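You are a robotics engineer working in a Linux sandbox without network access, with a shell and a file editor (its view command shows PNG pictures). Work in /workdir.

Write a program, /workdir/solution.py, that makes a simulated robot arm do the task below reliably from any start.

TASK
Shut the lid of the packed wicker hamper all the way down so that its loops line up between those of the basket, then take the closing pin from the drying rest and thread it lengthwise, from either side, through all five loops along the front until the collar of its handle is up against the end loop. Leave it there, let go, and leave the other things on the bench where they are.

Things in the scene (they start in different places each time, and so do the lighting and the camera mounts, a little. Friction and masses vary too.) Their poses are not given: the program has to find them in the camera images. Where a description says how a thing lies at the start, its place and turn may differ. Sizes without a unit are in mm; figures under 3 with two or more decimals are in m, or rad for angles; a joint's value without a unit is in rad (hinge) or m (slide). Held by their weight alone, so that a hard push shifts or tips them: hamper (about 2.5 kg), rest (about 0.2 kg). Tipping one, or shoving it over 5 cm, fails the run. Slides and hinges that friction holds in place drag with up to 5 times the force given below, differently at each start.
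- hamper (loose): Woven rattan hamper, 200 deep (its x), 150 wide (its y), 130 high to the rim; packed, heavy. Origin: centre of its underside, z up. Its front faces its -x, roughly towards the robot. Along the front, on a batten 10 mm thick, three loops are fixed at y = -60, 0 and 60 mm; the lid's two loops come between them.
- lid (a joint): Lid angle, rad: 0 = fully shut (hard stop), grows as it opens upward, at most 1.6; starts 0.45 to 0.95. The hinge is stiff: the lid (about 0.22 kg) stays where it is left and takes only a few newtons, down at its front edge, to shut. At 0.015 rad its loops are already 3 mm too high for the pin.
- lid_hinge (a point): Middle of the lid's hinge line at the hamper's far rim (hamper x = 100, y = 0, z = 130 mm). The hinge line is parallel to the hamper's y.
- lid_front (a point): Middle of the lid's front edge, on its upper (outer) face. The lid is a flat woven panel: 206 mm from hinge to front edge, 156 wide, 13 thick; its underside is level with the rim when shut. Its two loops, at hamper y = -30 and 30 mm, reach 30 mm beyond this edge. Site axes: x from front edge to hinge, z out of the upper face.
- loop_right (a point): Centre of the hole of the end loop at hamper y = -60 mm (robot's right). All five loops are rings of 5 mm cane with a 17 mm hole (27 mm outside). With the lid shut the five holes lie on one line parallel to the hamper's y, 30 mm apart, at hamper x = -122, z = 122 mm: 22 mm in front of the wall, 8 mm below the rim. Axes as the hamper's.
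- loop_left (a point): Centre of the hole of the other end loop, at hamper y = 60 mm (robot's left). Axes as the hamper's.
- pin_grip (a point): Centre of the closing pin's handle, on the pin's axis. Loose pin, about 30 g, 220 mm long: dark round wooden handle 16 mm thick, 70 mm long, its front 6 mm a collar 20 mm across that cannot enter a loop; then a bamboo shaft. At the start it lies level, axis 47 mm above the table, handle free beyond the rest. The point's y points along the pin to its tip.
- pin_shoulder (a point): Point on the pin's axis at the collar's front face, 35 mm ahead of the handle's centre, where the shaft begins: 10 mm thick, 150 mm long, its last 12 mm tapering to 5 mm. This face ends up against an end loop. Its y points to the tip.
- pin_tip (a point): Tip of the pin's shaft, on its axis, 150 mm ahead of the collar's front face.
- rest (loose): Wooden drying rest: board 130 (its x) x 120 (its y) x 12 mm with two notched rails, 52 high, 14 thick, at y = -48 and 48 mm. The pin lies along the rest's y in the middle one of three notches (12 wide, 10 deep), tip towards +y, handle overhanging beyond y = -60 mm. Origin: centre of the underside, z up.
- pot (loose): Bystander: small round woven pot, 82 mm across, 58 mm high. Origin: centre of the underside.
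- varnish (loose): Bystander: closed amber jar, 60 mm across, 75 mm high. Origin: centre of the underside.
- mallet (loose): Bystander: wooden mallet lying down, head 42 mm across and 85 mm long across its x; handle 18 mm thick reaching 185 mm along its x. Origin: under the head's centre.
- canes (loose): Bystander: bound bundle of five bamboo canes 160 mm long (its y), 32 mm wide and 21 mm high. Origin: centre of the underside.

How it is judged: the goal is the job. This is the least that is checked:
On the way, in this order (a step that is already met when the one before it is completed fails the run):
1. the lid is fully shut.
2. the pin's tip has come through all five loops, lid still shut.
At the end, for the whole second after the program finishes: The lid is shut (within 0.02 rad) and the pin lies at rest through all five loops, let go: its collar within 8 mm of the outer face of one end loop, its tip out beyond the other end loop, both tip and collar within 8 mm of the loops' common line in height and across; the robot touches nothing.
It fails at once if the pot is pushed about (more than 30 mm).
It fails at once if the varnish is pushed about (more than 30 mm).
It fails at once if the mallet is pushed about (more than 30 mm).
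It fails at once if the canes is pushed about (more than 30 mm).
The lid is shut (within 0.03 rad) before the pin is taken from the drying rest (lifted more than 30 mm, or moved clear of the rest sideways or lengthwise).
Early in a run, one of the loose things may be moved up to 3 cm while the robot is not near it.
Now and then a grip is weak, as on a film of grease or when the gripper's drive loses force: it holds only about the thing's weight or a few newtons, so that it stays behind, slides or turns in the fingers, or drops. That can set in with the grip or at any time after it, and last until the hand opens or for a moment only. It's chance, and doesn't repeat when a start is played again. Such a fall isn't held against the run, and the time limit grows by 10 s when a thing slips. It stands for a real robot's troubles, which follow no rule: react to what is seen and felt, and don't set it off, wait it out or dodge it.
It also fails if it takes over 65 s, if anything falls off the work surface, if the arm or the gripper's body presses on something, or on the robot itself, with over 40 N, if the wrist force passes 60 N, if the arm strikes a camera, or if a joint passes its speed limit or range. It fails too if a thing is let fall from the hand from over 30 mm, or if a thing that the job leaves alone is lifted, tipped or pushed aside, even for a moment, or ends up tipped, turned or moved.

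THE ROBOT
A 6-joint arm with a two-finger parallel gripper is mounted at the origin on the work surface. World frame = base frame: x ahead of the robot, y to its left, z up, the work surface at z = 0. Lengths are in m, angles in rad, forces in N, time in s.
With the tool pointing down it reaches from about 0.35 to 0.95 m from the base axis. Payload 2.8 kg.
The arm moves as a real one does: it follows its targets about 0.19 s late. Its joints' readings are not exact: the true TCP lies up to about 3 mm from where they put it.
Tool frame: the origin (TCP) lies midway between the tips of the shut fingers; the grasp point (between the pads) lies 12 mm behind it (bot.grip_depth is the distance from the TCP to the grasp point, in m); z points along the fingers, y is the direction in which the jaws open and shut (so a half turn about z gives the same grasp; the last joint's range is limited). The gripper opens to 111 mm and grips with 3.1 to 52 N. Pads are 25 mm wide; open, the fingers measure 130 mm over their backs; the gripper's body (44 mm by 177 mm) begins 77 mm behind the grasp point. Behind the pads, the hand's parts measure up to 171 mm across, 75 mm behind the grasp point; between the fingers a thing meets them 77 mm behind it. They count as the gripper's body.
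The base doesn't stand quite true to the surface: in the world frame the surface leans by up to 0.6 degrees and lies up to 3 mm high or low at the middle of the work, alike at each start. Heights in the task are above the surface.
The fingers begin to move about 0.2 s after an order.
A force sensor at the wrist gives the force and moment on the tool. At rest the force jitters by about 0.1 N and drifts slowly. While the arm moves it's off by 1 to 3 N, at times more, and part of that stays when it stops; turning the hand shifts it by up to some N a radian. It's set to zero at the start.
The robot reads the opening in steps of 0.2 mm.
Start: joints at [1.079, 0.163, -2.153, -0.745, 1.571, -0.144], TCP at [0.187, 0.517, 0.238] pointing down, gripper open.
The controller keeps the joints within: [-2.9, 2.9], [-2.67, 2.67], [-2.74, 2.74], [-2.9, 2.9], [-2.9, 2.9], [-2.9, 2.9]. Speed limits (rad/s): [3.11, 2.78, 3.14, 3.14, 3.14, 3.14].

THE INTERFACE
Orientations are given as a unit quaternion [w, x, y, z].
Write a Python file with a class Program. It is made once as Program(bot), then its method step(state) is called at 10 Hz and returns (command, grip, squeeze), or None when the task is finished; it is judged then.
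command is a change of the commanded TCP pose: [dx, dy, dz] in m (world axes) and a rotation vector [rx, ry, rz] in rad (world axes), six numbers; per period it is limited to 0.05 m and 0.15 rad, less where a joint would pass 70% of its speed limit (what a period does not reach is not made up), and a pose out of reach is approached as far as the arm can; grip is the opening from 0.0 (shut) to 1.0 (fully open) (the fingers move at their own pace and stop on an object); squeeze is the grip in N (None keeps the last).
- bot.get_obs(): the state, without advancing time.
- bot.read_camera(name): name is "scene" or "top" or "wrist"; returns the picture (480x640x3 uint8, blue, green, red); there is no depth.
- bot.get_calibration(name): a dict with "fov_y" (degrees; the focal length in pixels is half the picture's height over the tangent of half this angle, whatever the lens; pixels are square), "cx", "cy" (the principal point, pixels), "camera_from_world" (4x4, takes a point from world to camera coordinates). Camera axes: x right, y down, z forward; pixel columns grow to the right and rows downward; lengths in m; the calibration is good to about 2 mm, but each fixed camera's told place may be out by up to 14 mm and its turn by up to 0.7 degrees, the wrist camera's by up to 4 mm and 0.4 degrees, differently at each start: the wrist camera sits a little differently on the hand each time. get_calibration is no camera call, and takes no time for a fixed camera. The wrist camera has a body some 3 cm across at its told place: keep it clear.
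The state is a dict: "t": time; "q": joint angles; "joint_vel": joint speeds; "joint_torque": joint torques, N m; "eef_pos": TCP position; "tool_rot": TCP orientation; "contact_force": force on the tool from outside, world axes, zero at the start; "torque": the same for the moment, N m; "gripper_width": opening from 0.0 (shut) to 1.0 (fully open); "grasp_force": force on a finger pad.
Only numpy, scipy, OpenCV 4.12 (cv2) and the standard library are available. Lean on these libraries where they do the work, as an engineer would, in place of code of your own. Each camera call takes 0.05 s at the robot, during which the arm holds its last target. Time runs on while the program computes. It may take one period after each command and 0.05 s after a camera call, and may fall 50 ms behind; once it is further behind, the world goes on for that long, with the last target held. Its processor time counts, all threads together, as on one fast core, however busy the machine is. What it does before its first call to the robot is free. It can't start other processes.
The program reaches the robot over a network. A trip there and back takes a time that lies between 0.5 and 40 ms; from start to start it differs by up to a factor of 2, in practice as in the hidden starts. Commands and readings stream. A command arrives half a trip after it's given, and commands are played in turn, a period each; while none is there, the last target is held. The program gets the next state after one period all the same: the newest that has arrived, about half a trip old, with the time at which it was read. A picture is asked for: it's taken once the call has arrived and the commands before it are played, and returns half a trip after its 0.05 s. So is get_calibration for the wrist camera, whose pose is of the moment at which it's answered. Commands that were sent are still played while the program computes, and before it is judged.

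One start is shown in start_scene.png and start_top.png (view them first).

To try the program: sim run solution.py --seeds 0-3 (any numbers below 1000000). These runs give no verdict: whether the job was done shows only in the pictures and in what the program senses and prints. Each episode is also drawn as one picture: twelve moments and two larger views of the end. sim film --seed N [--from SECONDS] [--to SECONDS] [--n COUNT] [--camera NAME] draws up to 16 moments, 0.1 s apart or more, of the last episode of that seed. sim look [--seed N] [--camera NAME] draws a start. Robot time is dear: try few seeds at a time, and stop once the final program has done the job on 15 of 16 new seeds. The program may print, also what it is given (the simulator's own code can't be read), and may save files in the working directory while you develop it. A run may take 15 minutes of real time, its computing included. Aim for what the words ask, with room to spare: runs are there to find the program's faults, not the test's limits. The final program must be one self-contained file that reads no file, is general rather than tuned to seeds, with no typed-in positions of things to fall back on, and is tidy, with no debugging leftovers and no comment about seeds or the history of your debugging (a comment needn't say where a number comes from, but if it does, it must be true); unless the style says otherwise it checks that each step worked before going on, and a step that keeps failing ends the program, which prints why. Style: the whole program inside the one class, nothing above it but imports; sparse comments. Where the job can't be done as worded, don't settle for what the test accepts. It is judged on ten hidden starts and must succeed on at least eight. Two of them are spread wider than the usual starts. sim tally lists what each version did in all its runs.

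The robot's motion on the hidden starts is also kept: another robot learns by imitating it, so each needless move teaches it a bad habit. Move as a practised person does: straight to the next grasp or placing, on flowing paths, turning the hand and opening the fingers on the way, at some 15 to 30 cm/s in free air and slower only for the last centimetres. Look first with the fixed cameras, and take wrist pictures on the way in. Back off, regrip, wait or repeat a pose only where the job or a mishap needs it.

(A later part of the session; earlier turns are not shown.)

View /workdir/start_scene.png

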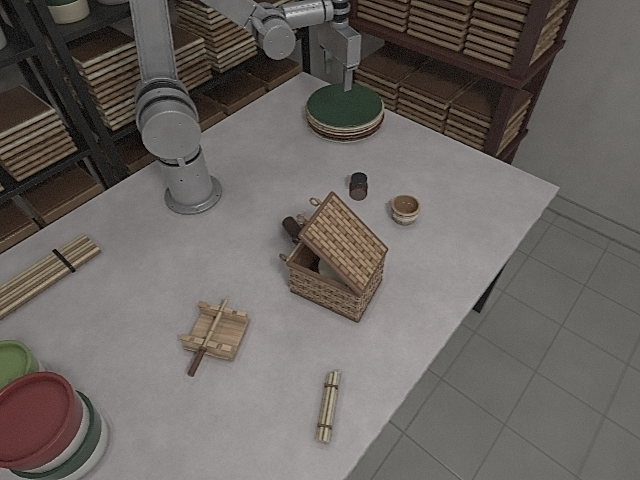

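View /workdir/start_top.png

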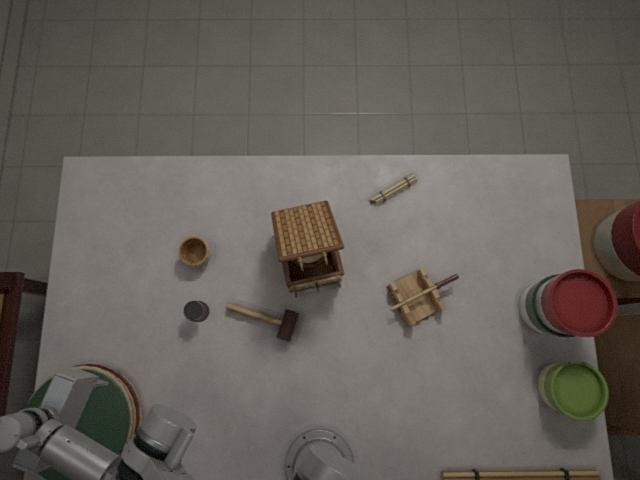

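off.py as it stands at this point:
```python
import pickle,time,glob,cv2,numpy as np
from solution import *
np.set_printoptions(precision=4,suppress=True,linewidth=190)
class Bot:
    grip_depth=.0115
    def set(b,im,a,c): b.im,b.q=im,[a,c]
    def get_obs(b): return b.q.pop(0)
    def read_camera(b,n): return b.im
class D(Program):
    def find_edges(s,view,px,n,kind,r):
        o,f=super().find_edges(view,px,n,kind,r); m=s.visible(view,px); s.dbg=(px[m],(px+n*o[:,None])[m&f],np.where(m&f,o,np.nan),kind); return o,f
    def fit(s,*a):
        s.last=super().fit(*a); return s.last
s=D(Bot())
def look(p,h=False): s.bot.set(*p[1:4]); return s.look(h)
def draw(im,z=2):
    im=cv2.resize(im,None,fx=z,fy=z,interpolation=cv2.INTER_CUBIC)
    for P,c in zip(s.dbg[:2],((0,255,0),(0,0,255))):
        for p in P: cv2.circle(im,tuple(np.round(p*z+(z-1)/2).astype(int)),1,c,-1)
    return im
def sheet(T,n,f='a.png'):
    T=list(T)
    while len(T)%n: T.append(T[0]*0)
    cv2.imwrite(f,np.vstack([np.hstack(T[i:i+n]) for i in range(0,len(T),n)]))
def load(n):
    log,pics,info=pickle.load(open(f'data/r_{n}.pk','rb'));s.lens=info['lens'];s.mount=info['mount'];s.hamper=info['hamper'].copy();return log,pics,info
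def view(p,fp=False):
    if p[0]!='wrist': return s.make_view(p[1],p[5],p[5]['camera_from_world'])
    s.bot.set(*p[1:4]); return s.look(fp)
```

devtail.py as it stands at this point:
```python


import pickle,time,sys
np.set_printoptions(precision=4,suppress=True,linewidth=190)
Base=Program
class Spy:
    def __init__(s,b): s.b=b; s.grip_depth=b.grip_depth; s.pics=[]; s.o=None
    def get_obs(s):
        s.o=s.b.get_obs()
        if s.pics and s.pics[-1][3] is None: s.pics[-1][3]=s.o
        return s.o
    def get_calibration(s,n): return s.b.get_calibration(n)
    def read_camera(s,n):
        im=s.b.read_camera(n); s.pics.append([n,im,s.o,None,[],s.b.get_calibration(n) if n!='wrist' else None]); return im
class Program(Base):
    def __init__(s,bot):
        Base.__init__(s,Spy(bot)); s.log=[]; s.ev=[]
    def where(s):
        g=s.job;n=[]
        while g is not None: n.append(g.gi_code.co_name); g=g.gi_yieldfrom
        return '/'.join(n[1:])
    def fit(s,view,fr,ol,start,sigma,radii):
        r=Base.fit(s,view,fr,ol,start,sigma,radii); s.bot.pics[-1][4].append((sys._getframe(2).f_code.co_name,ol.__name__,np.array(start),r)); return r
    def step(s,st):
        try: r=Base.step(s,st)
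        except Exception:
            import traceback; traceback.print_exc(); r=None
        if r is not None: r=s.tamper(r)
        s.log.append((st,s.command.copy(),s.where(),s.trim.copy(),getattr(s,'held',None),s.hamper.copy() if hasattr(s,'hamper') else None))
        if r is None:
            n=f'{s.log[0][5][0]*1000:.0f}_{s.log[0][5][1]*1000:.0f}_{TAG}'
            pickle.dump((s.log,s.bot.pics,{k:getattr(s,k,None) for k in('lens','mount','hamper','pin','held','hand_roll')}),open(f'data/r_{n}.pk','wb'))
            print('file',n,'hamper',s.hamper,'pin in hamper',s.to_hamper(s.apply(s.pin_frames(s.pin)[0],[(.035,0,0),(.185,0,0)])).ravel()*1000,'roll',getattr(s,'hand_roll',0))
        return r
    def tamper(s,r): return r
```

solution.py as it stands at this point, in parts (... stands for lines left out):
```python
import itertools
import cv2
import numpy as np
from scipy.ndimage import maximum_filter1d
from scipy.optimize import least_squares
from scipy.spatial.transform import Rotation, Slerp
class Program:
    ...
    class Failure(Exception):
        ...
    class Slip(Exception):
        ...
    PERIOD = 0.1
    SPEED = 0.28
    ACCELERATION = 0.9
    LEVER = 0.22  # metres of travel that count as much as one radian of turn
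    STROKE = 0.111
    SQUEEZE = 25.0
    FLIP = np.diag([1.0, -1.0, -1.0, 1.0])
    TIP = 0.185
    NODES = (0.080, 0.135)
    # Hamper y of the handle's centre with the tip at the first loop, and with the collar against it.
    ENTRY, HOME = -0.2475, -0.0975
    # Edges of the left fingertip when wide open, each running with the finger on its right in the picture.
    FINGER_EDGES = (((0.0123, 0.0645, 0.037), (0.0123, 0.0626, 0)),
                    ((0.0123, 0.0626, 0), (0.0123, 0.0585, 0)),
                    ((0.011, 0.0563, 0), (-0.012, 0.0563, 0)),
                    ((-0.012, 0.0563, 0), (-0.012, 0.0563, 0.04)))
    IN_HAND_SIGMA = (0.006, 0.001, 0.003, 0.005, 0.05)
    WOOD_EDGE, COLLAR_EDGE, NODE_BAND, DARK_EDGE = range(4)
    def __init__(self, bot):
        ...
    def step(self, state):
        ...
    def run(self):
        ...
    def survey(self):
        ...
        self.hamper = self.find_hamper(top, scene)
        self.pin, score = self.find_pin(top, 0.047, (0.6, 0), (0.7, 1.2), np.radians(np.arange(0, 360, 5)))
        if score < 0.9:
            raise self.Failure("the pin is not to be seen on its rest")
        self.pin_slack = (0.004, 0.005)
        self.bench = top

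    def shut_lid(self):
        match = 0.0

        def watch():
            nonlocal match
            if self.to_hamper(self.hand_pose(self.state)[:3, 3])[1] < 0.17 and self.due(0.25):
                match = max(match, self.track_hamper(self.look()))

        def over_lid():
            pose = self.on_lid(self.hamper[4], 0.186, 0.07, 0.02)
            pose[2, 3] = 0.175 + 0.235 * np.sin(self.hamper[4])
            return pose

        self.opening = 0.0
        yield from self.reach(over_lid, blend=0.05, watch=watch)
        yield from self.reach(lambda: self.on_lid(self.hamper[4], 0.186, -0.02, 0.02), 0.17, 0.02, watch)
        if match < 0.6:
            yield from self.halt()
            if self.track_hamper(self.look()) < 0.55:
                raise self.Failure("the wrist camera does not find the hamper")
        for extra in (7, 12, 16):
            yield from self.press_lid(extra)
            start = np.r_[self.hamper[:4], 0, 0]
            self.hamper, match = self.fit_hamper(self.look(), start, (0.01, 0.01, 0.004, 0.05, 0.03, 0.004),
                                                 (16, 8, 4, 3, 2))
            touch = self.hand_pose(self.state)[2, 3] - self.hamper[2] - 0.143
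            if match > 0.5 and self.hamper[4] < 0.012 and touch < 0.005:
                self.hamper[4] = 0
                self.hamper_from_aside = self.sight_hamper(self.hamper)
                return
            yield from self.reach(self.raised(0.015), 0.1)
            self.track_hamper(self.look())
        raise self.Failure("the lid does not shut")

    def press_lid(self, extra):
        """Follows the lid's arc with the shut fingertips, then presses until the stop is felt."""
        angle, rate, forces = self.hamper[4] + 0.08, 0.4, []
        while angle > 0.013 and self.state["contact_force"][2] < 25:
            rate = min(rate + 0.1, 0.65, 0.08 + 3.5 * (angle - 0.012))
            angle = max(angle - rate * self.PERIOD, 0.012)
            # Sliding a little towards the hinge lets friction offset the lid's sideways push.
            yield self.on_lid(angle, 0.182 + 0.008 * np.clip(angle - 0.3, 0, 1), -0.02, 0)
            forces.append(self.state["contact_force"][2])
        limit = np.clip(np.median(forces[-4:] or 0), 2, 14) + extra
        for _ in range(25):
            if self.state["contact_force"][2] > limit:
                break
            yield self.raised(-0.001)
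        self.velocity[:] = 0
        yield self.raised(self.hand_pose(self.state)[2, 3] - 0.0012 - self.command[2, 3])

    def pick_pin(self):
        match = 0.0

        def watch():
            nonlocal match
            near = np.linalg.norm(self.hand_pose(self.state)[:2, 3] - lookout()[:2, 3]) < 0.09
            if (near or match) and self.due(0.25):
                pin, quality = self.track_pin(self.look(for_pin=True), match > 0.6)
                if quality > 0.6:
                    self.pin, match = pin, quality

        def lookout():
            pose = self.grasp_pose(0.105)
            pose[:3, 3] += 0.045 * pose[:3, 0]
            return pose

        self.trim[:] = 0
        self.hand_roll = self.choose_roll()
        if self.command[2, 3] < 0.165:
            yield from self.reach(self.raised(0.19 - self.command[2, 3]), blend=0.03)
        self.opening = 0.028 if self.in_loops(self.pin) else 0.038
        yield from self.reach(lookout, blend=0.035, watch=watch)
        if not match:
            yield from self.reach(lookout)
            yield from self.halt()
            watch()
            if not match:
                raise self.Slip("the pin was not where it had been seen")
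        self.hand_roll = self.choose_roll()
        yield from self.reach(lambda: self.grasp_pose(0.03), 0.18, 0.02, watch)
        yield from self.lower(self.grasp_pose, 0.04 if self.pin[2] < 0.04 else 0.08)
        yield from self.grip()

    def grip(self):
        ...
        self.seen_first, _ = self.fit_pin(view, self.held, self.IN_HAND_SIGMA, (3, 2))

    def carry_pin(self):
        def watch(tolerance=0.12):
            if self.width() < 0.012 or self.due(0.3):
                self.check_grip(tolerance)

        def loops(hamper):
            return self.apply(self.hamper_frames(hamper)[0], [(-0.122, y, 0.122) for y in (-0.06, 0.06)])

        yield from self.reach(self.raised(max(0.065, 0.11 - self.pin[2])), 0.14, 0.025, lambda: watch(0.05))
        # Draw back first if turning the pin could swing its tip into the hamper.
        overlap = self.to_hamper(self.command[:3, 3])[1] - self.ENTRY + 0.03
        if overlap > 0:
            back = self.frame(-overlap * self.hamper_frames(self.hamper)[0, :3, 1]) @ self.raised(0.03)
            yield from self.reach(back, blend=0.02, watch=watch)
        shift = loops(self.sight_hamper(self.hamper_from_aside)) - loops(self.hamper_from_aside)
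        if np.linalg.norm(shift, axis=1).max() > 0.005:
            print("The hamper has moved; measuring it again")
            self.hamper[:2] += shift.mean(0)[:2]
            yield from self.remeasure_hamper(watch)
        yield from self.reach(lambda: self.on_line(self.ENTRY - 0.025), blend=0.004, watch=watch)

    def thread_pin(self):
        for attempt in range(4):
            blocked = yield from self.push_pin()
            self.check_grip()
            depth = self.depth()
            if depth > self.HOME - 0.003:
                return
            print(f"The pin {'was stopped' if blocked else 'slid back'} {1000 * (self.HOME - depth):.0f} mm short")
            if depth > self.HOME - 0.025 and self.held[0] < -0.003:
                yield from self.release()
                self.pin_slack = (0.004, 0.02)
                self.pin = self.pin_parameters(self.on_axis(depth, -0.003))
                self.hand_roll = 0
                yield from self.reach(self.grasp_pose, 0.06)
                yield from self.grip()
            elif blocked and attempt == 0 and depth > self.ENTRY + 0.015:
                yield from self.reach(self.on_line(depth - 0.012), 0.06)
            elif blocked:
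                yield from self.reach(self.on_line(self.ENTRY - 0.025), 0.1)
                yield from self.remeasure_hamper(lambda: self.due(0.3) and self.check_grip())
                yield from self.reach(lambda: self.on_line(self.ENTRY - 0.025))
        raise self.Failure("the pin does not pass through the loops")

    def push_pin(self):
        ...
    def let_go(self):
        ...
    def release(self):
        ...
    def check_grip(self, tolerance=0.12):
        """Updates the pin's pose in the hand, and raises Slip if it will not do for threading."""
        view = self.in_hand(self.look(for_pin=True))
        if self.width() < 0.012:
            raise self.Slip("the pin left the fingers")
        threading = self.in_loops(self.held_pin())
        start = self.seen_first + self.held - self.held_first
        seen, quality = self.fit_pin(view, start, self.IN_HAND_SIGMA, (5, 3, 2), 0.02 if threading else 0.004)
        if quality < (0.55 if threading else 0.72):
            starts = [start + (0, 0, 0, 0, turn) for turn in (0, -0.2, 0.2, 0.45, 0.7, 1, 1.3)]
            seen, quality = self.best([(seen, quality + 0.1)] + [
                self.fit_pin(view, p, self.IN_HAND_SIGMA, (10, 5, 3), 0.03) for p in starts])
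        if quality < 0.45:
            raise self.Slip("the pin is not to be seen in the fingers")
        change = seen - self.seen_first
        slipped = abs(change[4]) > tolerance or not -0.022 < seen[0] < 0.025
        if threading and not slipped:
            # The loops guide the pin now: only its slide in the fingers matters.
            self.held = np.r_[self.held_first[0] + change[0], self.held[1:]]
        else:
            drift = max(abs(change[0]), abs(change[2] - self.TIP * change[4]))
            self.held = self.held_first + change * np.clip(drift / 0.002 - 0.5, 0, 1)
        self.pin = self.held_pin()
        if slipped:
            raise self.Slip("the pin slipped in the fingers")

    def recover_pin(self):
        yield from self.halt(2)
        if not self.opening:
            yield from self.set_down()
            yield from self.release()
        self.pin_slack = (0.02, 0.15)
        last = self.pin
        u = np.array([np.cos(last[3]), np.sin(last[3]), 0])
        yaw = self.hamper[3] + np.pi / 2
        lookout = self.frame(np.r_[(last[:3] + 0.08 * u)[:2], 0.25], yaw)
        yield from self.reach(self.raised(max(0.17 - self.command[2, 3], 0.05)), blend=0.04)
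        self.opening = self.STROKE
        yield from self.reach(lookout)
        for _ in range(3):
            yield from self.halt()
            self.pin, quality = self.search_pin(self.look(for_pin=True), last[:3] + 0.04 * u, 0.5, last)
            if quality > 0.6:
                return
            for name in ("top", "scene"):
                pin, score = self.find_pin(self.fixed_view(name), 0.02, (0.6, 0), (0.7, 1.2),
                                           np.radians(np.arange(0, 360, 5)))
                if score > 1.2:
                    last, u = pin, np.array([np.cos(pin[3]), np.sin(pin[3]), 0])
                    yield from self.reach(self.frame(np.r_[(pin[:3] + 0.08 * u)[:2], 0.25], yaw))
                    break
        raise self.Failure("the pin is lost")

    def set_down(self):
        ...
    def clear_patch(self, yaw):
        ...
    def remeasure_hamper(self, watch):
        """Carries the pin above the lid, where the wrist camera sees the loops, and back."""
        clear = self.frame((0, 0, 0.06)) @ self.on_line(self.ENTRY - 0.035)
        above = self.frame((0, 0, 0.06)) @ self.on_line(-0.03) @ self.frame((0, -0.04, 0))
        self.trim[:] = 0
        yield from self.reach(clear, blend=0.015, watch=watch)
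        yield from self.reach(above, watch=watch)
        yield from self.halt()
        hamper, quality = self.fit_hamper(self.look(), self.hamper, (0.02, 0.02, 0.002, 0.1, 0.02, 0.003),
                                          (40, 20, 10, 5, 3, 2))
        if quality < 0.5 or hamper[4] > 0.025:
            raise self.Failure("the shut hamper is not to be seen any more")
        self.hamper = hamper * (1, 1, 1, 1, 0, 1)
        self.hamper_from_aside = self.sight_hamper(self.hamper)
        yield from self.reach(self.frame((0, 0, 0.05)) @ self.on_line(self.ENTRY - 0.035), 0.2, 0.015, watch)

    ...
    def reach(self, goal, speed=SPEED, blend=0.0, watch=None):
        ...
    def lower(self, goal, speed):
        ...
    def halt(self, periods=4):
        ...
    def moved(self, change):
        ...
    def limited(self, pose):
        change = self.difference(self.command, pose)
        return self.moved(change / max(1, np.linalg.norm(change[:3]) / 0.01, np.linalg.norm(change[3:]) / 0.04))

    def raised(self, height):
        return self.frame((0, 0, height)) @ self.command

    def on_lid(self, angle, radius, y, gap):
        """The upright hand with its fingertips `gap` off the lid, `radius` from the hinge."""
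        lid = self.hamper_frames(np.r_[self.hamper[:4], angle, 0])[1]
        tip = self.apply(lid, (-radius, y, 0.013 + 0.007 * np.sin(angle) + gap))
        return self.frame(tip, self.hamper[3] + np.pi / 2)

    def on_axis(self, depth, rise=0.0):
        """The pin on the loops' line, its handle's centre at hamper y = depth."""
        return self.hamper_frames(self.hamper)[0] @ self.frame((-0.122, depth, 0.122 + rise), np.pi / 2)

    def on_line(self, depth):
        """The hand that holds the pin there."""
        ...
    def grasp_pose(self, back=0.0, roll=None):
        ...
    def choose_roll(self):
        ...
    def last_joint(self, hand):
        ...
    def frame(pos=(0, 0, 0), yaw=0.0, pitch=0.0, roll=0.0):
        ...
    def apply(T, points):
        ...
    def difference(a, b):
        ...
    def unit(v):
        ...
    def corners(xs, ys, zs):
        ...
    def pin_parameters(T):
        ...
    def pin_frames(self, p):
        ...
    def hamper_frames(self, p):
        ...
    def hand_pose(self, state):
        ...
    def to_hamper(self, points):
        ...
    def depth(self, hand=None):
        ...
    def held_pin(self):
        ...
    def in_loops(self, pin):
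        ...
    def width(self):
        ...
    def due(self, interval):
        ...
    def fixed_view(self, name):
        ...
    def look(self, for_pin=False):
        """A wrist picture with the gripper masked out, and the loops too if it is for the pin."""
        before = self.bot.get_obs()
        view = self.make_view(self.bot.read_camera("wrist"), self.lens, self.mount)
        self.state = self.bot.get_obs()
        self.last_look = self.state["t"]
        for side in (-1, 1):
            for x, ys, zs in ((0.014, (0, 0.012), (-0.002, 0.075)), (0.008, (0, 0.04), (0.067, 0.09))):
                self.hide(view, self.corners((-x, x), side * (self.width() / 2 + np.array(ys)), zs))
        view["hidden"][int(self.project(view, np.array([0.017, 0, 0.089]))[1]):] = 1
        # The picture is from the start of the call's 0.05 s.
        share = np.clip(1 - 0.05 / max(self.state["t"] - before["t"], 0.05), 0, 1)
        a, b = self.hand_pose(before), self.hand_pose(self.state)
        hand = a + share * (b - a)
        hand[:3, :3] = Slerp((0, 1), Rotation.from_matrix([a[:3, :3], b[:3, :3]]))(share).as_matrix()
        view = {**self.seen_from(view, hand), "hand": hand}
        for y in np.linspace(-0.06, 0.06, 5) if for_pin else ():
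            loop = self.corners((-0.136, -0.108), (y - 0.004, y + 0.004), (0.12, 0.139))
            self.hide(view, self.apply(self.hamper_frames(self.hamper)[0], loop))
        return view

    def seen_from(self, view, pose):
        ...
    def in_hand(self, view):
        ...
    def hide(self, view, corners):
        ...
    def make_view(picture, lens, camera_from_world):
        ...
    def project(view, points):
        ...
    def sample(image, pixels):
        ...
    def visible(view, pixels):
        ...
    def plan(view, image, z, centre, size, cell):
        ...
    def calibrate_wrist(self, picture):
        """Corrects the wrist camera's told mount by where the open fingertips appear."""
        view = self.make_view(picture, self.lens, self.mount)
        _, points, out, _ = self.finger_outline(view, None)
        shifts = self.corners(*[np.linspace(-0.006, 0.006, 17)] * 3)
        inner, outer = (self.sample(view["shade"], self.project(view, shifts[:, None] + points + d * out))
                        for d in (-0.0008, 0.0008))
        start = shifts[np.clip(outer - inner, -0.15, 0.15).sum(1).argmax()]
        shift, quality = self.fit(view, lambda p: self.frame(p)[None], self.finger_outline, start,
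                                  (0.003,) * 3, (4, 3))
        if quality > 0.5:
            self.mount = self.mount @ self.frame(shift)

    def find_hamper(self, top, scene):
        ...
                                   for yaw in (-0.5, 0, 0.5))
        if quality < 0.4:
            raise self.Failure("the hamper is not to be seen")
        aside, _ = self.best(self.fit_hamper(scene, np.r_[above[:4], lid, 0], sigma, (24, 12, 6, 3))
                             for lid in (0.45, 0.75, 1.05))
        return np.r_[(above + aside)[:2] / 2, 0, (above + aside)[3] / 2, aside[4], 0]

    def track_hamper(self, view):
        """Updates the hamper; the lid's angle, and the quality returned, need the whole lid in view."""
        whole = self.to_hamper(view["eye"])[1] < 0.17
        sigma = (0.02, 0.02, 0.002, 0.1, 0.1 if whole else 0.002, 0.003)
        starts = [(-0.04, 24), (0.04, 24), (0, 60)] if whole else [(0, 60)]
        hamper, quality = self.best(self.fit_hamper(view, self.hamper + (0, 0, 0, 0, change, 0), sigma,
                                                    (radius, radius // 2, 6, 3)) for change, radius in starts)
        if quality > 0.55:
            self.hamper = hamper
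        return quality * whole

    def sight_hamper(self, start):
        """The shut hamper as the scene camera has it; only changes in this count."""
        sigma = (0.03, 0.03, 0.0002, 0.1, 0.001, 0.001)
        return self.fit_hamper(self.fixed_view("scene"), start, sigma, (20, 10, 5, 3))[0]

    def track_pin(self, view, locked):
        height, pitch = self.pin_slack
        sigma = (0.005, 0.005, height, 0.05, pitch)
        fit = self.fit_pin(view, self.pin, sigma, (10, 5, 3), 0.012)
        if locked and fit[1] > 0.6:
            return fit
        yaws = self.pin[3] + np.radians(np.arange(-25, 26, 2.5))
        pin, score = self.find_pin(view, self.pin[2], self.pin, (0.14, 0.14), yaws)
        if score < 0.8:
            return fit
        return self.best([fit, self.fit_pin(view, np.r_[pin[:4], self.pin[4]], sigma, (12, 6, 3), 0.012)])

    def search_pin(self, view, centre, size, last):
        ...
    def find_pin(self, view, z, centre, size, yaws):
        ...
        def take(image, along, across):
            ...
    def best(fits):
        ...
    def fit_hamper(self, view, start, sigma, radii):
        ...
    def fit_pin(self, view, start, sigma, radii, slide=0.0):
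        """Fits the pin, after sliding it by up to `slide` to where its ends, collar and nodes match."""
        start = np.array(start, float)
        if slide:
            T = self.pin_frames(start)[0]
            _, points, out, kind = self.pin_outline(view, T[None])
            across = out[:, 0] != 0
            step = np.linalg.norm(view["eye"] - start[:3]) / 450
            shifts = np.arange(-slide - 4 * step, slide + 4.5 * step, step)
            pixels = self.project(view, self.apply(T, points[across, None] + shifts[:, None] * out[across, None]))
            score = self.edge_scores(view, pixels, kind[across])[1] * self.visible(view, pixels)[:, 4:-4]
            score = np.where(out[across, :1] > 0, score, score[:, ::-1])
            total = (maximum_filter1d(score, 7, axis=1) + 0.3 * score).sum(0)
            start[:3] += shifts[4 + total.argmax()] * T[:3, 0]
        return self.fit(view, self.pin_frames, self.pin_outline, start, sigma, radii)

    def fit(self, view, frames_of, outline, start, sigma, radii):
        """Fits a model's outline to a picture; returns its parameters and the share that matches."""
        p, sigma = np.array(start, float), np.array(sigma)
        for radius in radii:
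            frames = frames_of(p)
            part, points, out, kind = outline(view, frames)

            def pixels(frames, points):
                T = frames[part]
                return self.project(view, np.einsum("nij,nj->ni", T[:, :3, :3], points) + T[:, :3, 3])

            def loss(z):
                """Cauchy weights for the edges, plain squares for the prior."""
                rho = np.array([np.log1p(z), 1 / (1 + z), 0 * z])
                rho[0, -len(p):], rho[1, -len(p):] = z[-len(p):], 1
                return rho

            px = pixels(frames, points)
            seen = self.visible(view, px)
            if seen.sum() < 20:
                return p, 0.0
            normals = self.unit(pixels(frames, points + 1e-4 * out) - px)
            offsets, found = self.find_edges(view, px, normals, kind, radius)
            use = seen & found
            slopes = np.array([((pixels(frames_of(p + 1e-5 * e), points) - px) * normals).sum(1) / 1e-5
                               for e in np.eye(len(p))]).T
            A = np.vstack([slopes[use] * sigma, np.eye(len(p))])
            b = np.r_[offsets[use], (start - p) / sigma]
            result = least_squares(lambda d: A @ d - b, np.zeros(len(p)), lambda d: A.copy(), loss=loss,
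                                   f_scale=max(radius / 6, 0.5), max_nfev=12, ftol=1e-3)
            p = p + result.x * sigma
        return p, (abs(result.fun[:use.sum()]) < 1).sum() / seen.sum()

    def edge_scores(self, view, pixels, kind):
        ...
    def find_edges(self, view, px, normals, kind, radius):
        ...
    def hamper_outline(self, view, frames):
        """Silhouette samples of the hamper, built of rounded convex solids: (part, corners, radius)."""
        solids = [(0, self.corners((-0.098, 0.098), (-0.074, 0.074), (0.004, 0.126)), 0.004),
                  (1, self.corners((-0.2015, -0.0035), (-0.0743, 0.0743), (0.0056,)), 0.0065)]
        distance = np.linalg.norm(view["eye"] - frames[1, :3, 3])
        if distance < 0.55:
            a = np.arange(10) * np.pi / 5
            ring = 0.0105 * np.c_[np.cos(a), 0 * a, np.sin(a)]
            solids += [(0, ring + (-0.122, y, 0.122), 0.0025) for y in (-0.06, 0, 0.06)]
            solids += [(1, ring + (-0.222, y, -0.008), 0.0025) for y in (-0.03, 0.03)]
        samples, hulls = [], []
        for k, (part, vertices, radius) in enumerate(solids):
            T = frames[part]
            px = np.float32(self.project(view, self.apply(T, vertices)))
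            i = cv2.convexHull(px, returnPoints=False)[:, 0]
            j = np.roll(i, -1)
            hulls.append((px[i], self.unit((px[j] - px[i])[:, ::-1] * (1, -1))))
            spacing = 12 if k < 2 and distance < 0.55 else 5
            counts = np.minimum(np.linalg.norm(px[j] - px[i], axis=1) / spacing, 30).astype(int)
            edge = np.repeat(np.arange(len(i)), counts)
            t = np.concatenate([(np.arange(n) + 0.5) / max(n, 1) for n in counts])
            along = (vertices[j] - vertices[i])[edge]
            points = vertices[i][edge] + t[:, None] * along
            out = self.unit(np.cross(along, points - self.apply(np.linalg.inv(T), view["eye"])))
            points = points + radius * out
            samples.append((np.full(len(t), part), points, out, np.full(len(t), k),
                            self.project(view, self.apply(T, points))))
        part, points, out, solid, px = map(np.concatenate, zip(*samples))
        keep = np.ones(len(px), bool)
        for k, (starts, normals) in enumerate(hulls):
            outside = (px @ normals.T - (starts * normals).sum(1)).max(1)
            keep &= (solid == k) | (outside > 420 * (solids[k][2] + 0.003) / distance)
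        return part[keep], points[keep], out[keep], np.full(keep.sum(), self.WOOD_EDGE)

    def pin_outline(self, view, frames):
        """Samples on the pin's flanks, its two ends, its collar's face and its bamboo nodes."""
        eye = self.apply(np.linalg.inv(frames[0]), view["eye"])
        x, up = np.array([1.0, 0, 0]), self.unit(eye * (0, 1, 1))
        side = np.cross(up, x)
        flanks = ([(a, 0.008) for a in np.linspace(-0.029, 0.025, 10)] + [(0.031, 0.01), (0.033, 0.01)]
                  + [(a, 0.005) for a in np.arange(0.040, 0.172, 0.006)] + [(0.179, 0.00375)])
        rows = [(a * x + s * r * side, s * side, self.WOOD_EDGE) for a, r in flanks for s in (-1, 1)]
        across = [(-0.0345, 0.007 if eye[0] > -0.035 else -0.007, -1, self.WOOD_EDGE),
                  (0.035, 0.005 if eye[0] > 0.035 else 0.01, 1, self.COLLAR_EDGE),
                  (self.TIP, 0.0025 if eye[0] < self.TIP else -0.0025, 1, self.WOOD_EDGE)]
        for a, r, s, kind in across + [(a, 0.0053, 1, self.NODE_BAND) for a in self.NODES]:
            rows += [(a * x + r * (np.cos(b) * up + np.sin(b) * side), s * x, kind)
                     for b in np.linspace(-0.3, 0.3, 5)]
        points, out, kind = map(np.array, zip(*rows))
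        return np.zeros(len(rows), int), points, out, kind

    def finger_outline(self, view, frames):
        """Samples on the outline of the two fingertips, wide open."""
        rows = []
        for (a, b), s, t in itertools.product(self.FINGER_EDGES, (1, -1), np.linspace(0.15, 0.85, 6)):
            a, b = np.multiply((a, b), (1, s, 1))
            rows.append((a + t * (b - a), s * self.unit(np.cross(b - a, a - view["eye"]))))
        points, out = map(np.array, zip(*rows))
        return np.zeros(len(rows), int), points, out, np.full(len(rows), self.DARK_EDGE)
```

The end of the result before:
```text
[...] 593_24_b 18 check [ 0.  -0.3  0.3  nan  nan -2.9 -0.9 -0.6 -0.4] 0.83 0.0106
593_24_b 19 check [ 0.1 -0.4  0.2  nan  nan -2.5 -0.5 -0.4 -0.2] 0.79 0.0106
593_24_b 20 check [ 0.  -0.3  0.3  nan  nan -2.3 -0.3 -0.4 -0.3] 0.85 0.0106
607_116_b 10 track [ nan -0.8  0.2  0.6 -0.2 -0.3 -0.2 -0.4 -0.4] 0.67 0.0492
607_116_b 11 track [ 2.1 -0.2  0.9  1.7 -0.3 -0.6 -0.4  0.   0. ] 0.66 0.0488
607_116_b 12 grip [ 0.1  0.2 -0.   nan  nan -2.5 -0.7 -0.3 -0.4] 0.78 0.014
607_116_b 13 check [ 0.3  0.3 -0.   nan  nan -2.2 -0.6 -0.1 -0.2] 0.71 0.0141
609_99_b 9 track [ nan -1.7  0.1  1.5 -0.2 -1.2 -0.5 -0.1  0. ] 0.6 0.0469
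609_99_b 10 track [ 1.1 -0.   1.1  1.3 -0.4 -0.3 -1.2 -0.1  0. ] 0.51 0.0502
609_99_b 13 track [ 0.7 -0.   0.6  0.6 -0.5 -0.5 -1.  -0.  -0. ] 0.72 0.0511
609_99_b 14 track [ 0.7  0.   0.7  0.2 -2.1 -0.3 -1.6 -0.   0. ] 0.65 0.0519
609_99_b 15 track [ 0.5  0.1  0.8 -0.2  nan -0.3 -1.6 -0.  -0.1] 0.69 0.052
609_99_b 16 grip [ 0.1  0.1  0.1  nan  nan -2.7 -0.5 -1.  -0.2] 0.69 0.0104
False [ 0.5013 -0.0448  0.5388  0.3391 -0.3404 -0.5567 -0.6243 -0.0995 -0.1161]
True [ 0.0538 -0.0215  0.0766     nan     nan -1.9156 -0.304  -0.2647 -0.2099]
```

```bash
cd /workdir; cat > ed.py <<'E'
s=open('solution.py').read()
def rep(a,b):
    global s
    assert s.count(a)>=1,a
    s=s.replace(a,b)
def between(a,b,new):
    global s
    i=s.index(a);j=s.index(b,i);s=s[:i]+new+s[j:]
def save(): open('solution.py','w').write(s)
E
python3 - <<'E'
exec(open('ed.py').read())
between("    def shut_lid","    def pick_pin",'''    def shut_lid(self):
        def over_lid():
            pose = self.on_lid(self.hamper[4] + 0.15, 0.06)
            pose[2, 3] = 0.175 + 0.235 * np.sin(self.hamper[4])
            return pose

        self.opening, self.lid_seen = 0.0, False
        yield from self.reach(over_lid, blend=0.05, watch=self.watch_hamper)
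        yield from self.swing_lid()
        for extra in (7, 11, 15):
            yield from self.press_lid(extra)
            self.hamper[4] = 0
            if not self.measure_hamper():
                yield from self.reach(self.raised(0.06), 0.15)
                yield from self.halt()
                if not self.measure_hamper():
                    raise self.Failure("the wrist camera has lost the hamper")
            if self.hamper[4] < 0.012:
                self.hamper[4] = 0
                self.lid_picture = self.lid_from_aside(0)
                return
            print(f"The lid is still open by {self.hamper[4]:.3f} rad")
            if np.linalg.norm((self.on_lid(0) - self.command)[:3, 3]) > 0.015:
                yield from self.reach(self.raised(0.04), 0.15, 0.01)
                yield from self.swing_lid()
        raise self.Failure("the lid does not shut")

    def swing_lid(self):
        """Follows the lid's arc with the shut fingertips, watching the hamper until they touch it."""
        def start():
            return self.on_lid(self.hamper[4] + 0.25)

        yield from self.reach(start, 0.2, 0.015, self.watch_hamper)
        if not self.lid_seen:
            yield from self.halt()
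            self.watch_hamper()
            if not self.lid_seen:
                raise self.Failure("the wrist camera does not find the hamper")
        angle, rate = self.hamper[4] + 0.25, 0.4
        lag = self.difference(start(), self.command)
        while angle > 0.013 and self.state["contact_force"][2] < 22:
            if angle > self.hamper[4] + 0.04:
                before = self.hamper
                self.watch_hamper(0.12)
                lag = self.difference(self.on_lid(angle), self.command)
                if np.linalg.norm((self.hamper - before)[:2]) > 0.008:
                    # The sideways part of the correction must be over before the fingers land.
                    angle, rate = max(angle, self.hamper[4] + 0.2), 0.0
                    lag = self.difference(self.on_lid(angle), self.command)
            rate = min(rate + 0.1, 0.65, 0.08 + 3.5 * (angle - 0.012))
            angle = max(angle - rate * self.PERIOD, 0.012)
            lag *= 0.5
            yield self.moved(self.difference(self.command, self.on_lid(angle)) + lag)

    def press_lid(self, extra):
        """Creeps down until the force exceeds the hinge's drag by `extra` newtons."""
        limit = np.clip(self.state["contact_force"][2], 3, 14) + extra
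        for _ in range(25):
            if self.state["contact_force"][2] > limit:
                break
            yield self.raised(-0.001)
        self.velocity[:] = 0
        yield self.raised(self.hand_pose(self.state)[2, 3] - 0.0012 - self.command[2, 3])

''')
between("        yield from self.reach(lookout, blend=0.035, watch=watch)","        yield from self.lower(self.grasp_pose",'''        yield from self.reach(lookout, blend=0.035, watch=watch)
        yield from self.reach(lambda: self.grasp_pose(0.03), 0.18, 0.02, watch)
        if not match:
            yield from self.halt()
            watch()
            if not match:
                raise self.Slip("the pin was not where it had been seen")
            yield from self.reach(lambda: self.grasp_pose(0.03), 0.18, 0.005)
''')
rep('''                if quality > 0.6:
                    self.pin, match = pin, quality
''','''                if quality > 0.55:
                    self.pin, match = pin, quality
                    self.hand_roll = self.choose_roll()
''')
rep('''        def loops(hamper):
            return self.apply(self.hamper_frames(hamper)[0], [(-0.122, y, 0.122) for y in (-0.06, 0.06)])

''','')
between("        shift = loops(","            yield from self.remeasure_hamper(watch)",'''        scores = cv2.matchTemplate(self.lid_from_aside(20), self.lid_picture, cv2.TM_CCOEFF_NORMED)
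        shift = 0.002 * (np.array(cv2.minMaxLoc(scores)[3]) - 20)
        if np.linalg.norm(shift) > 0.003 and scores.max() > scores[20, 20] + 0.05:
            print("The hamper has moved; measuring it again")
            self.hamper[:2] += shift
''')
between("        hamper, quality = self.fit_hamper(self.look(), self.hamper, (0.02, 0.02, 0.002, 0.1, 0.02, 0.003)","        yield from self.reach(self.frame((0, 0, 0.05))",'''        if not self.measure_hamper() or self.hamper[4] > 0.025:
            raise self.Failure("the shut hamper is not to be seen any more")
        self.hamper[4] = 0
        self.lid_picture = self.lid_from_aside(0)
''')
between("    def on_lid","    def on_axis",'''    def on_lid(self, angle, y=-0.02):
        """The upright hand with its fingertips on the lid at this angle, well inside the front edge."""
        lid = self.hamper_frames(np.r_[self.hamper[:4], angle, 0])[1]
        tip = self.apply(lid, (-0.172, y, 0.013 + 0.007 * np.sin(angle)))
        return self.frame(tip, self.hamper[3] + np.pi / 2)

''')
between("    def track_hamper","    def track_pin",'''    def watch_hamper(self, interval=0.25):
        """Updates the hamper on the way in; the lid's angle only once the whole lid is in view."""
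        if self.to_hamper(self.hand_pose(self.state)[:3, 3])[1] > 0.17 or not self.due(interval):
            return
        view = self.look()
        whole = self.to_hamper(view["eye"])[1] < 0.17
        sigma = (0.01, 0.01, 0.001, 0.1, 0.1 if whole else 0.002, 0.003)
        start = self.slide_hamper(view, self.hamper)
        changes = (-0.04, 0.04) if whole and not self.lid_seen else (0,)
        hamper, quality = self.best(self.fit_hamper(view, start + (0, 0, 0, 0, change, 0), sigma, (20, 10, 5, 3))
                                    for change in changes)
        if quality > 0.6:
            self.hamper = hamper
            self.lid_seen |= whole

    def measure_hamper(self):
        """Measures the nearly shut hamper from just above its loops; returns whether that worked."""
        view = self.look()
        for lid in (0, 0.15):
            start = self.slide_hamper(view, np.r_[self.hamper[:4], lid, 0])
            hamper, quality = self.fit_hamper(view, start, (0.01, 0.01, 0.004, 0.05, 0.04, 0.004), (16, 8, 4, 3, 2))
            if quality > 0.55:
                self.hamper = hamper
                return True
        return False

    def slide_hamper(self, view, start):
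        """The hamper shifted over the bench to where its outline best parts wood from background."""
        frames = self.hamper_frames(start)
        part, points, out, *_ = self.hamper_outline(view, frames)
        points = np.einsum("nij,nj->ni", frames[part, :3, :3], points) + frames[part, :3, 3]
        out = np.einsum("nij,nj->ni", frames[part, :3, :3], out)
        shifts = self.corners(*[np.linspace(-0.042, 0.042, 29)] * 2, [0])
        inner, outer = (self.project(view, shifts[:, None] + points + d * out) for d in (-0.003, 0.005))
        step = (self.sample(view["wood"], inner) - self.sample(view["wood"], outer)) * self.visible(view, outer)
        return start + np.r_[shifts[np.argmax(step.sum(1) - 40 * np.linalg.norm(shifts, axis=1))], 0, 0, 0]

    def lid_from_aside(self, margin):
        """The scene camera's picture of the shut lid's far part, as a plan with 2 mm cells."""
        view = self.fixed_view("scene")
        centre = self.apply(self.hamper_frames(self.hamper)[0], (0.05, -0.02, 0.143))
        size = 0.16 + 0.004 * margin
        return self.plan(view, view["wood"] + view["shade"], centre[2], centre, (size, size), 0.002)[0]

''')
rep("np.clip(drift / 0.002 - 0.5, 0, 1)","np.clip(drift / 0.002 - 1, 0, 1)")
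rep("(0.014, (0, 0.012), (-0.002, 0.075))","(0.014, (-0.001, 0.012), (-0.002, 0.075))")
rep("NODES = (0.080, 0.135)","NODES = (0.0802, 0.135)")
rep("[(a, 0.008) for","[(a, 0.0077) for");rep("[(a, 0.005) for a in np.arange","[(a, 0.0049) for a in np.arange")
rep("(-0.0345, 0.007 if","(-0.0347, 0.007 if");rep("(self.TIP, 0.0025 if eye[0] < self.TIP","(0.184, 0.0025 if eye[0] < self.TIP")
rep("return np.zeros(len(rows), int), points, out, kind","return np.zeros(len(rows), int), points, out, kind, np.where(out[:, 0] != 0, 3.0, 1.0)")
rep("np.full(len(rows), self.DARK_EDGE)","np.full(len(rows), self.DARK_EDGE), np.ones(len(rows))")
rep("np.full(keep.sum(), self.WOOD_EDGE)","np.full(keep.sum(), self.WOOD_EDGE), np.ones(keep.sum())")
rep("_, points, out, _ = self.finger_outline","_, points, out, *_ = self.finger_outline")
rep("_, points, out, kind = self.pin_outline","_, points, out, kind, _ = self.pin_outline")
rep("part, points, out, kind = outline(","part, points, out, kind, weight = outline(")
rep('''                rho = np.array([np.log1p(z), 1 / (1 + z), 0 * z])
                rho[0, -len(p):], rho[1, -len(p):] = z[-len(p):], 1
                return rho
''','''                edge, prior = z[:-len(p)], z[-len(p):]
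                return np.array([np.r_[weight[use] * np.log1p(edge), prior],
                                 np.r_[weight[use] / (1 + edge), np.ones(len(p))], 0 * z])
''')
rep("return p, (abs(result.fun[:use.sum()]) < 1).sum() / seen.sum()","return p, weight[use] @ (abs(result.fun[:-len(p)]) < 1) / weight[seen].sum()")
rep("(mid > 9)","(mid > 7)")
save()
E
sed -i 's/np.array(start),r)); return r/np.array(start),(r[0].copy(),r[1]))); return r/; s/^        if r is None:$/        if r is None or np.linalg.norm(st["contact_force"])>38:/' devtail.py
cat > t8.py <<'E'
from off import *
rng=np.random.default_rng(0)
for f in sorted(glob.glob('data/r_*')):
    n=f[7:-3];log,pics,info=load(n);H=info['hamper']
    ks=[k for k,p in enumerate(pics) if any(f[0]=='shut_lid' for f in p[4])];k=ks[0];o=[]
    for i in range(12):
        s.hamper=H*[1,1,1,1,0,0]+rng.uniform(-1,1,6)*[.022,.022,.003,.03,0,0]-[0,0,.004*(H[2]>.008),0,0,0];s.bot.set(*pics[k][1:4]);t=time.time();ok=s.measure_hamper();o.append(np.r_[s.hamper,s.last[1],time.time()-t])
    o=np.array(o);print(n,np.median(o,0),np.ptp(o,axis=0)[:5]*1000,o[:,6].min())
    s.hamper=H.copy();sc=[p for p in pics[3:] if p[0]=='scene']
    if len(sc)>1:
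        s.fixed_view=lambda n:view(sc[0]);a=s.lid_from_aside(0);s.fixed_view=lambda n:view(sc[1]);r=cv2.matchTemplate(s.lid_from_aside(20),a,cv2.TM_CCOEFF_NORMED);print('    scene',cv2.minMaxLoc(r)[1::2],r[20,20],r[20,22],r[22,20])
    for k,p in enumerate(pics):
        fs=[f for f in p[4] if f[0]=='track_pin']
        if fs:
            x=fs[-1][3][0];s.pin_slack=(.004,.005);s.pin=np.r_[x[:2]+.02,.047,x[3]+.05,0] if x[2]>.04 else x;print('    pin',k,*s.track_pin(view(p,True),False))
        fs=[f for f in p[4] if f[0] in('check_grip','grip')]
        if fs:
            x=max(fs,key=lambda f:f[3][1])[3][0];r=s.fit_pin(s.in_hand(view(p,True)),x,s.IN_HAND_SIGMA,(5,3,2),.004);print(f'({r[0][4]*1000:.0f} {r[1]:.2f})',end='')
    print()
E
OMP_NUM_THREADS=1 python3 t8.py
```

```text
572_176_b [ 0.5945  0.1647  0.0029 -0.0703 -0.0003 -0.0016  0.8372  0.0394] [0.0271 0.0489 0.099  0.4869 0.2664] 0.8275862068965517

580_129_a [ 0.5978  0.1252  0.0034  0.0453 -0.0004 -0.0013  0.8833  0.0383] [0.0126 0.0293 0.0399 0.0597 0.2276] 0.8833333333333333
    scene (0.9951426386833191, (20, 20)) 0.99514264 0.9253922 0.8242982
    pin 9 [ 0.5629 -0.3904  0.052   1.9259  0.0046] 0.8881118881118881
    pin 10 [ 0.5632 -0.3903  0.0516  1.9259  0.0028] 0.9453125
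(4 0.96)(10 0.96)(12 0.95)(12 0.96)(11 0.99)(9 0.98)(12 0.98)(11 0.99)(8 0.95)(7 0.94)(58 0.94)
589_98_b [ 0.5889  0.0767  0.0029 -0.3114 -0.0007 -0.0008  0.8915  0.0346] [0.0132 0.0334 0.1074 0.2678 0.2786] 0.8867924528301887
    scene (0.9263744354248047, (19, 20)) 0.91552716 0.8327052 0.8392361
    pin 12 [ 0.5753 -0.2357  0.0495  2.0991  0.0033] 0.8833333333333333
    pin 13 [ 0.5754 -0.2348  0.0513  2.1014  0.0034] 0.8538461538461538
    pin 14 [ 0.5753 -0.2347  0.0512  2.1002  0.0037] 0.859375
(8 0.93)(14 0.87)(14 0.78)(15 0.89)(8 0.96)(6 0.98)(5 0.95)(3 0.88)(-0 0.94)(0 0.90)(1 0.95)(0 0.96)(4 0.95)(6 0.93)(6 0.98)(6 0.96)(5 0.98)(4 0.96)(6 0.96)(4 0.93)(3 0.95)(35 0.89)
593_24_b [ 0.6208  0.0117  0.003  -0.2528 -0.001  -0.0005  0.8962  0.0338] [0.0099 0.0298 0.0712 0.1081 0.273 ] 0.8962264150943396
    scene (0.7174150943756104, (20, 20)) 0.7174151 0.66019124 0.6036563
    pin 10 [ 0.5422 -0.3551  0.0627  1.9767  0.0004] 0.392
    pin 11 [ 0.525  -0.3876  0.0515  1.9508  0.0044] 0.8896551724137931
    pin 12 [ 0.5249 -0.3875  0.0518  1.9501  0.0017] 0.8384615384615385
(-4 0.95)(-1 0.96)(-1 0.85)(-4 0.91)(-3 0.91)(-1 0.91)(-2 0.95)(-2 0.95)(-3 0.95)(-6 0.93)(-5 0.88)(-35 0.81)
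607_116_b [ 0.6145  0.1174  0.004  -0.2649 -0.0033 -0.0017  0.8276  0.0323] [0.0079 0.0306 0.2282 0.0628 1.1007] 0.8189655172413793
    scene (0.9767504334449768, (20, 20)) 0.97675043 0.8848873 0.84492606
    pin 10 [ 0.4889 -0.3596  0.0515  1.4225  0.001 ] 0.7923076923076923
    pin 11 [ 0.489  -0.3592  0.0514  1.4231  0.0098] 0.8758620689655172
(12 0.93)(16 0.92)(260 0.95)    pin 17 [ 0.382  -0.2587  0.0174  1.2996  0.0896] 0.9310344827586207
    pin 18 [ 0.3814 -0.2584  0.0158  1.3014  0.0976] 0.8413793103448276
    pin 19 [ 0.3812 -0.2577  0.0165  1.3136  0.059 ] 0.7862068965517242
    pin 20 [ 0.3811 -0.2575  0.0166  1.3056  0.0563] 0.9285714285714286
(59 0.94)(57 0.92)(58 1.00)(54 1.00)(57 0.99)(59 0.98)(62 1.00)(61 0.98)(68 0.99)(65 0.99)(89 0.98)(55 0.96)
609_99_b [ 0.6313  0.0784  0.0032  0.2683 -0.0004 -0.0006  0.8814  0.0318] [0.0084 0.0322 0.0524 0.0328 0.2971] 0.8813559322033898
    scene (0.9482108950614929, (20, 20)) 0.9482109 0.8727479 0.80871785
    pin 9 [ 0.4918 -0.4311  0.0501  1.563   0.0044] 0.8461538461538461
    pin 10 [ 0.4917 -0.4299  0.0518  1.5632  0.0067] 0.8413793103448276
    pin 12 [ 0.4914 -0.4308  0.0519  1.5638  0.0041] 0.8
    pin 13 [ 0.4914 -0.4302  0.0525  1.5624  0.0026] 0.8551724137931035
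    pin 14 [ 0.4918 -0.4299  0.052   1.5635  0.0061] 0.8896551724137931
    pin 15 [ 0.4919 -0.4296  0.0519  1.5638  0.0046] 0.8629032258064516
(9 0.90)(13 0.92)(12 0.92)(14 0.93)(14 1.00)(12 0.99)(13 0.99)(9 0.99)(10 0.98)(10 0.98)(11 0.97)(7 1.00)
```

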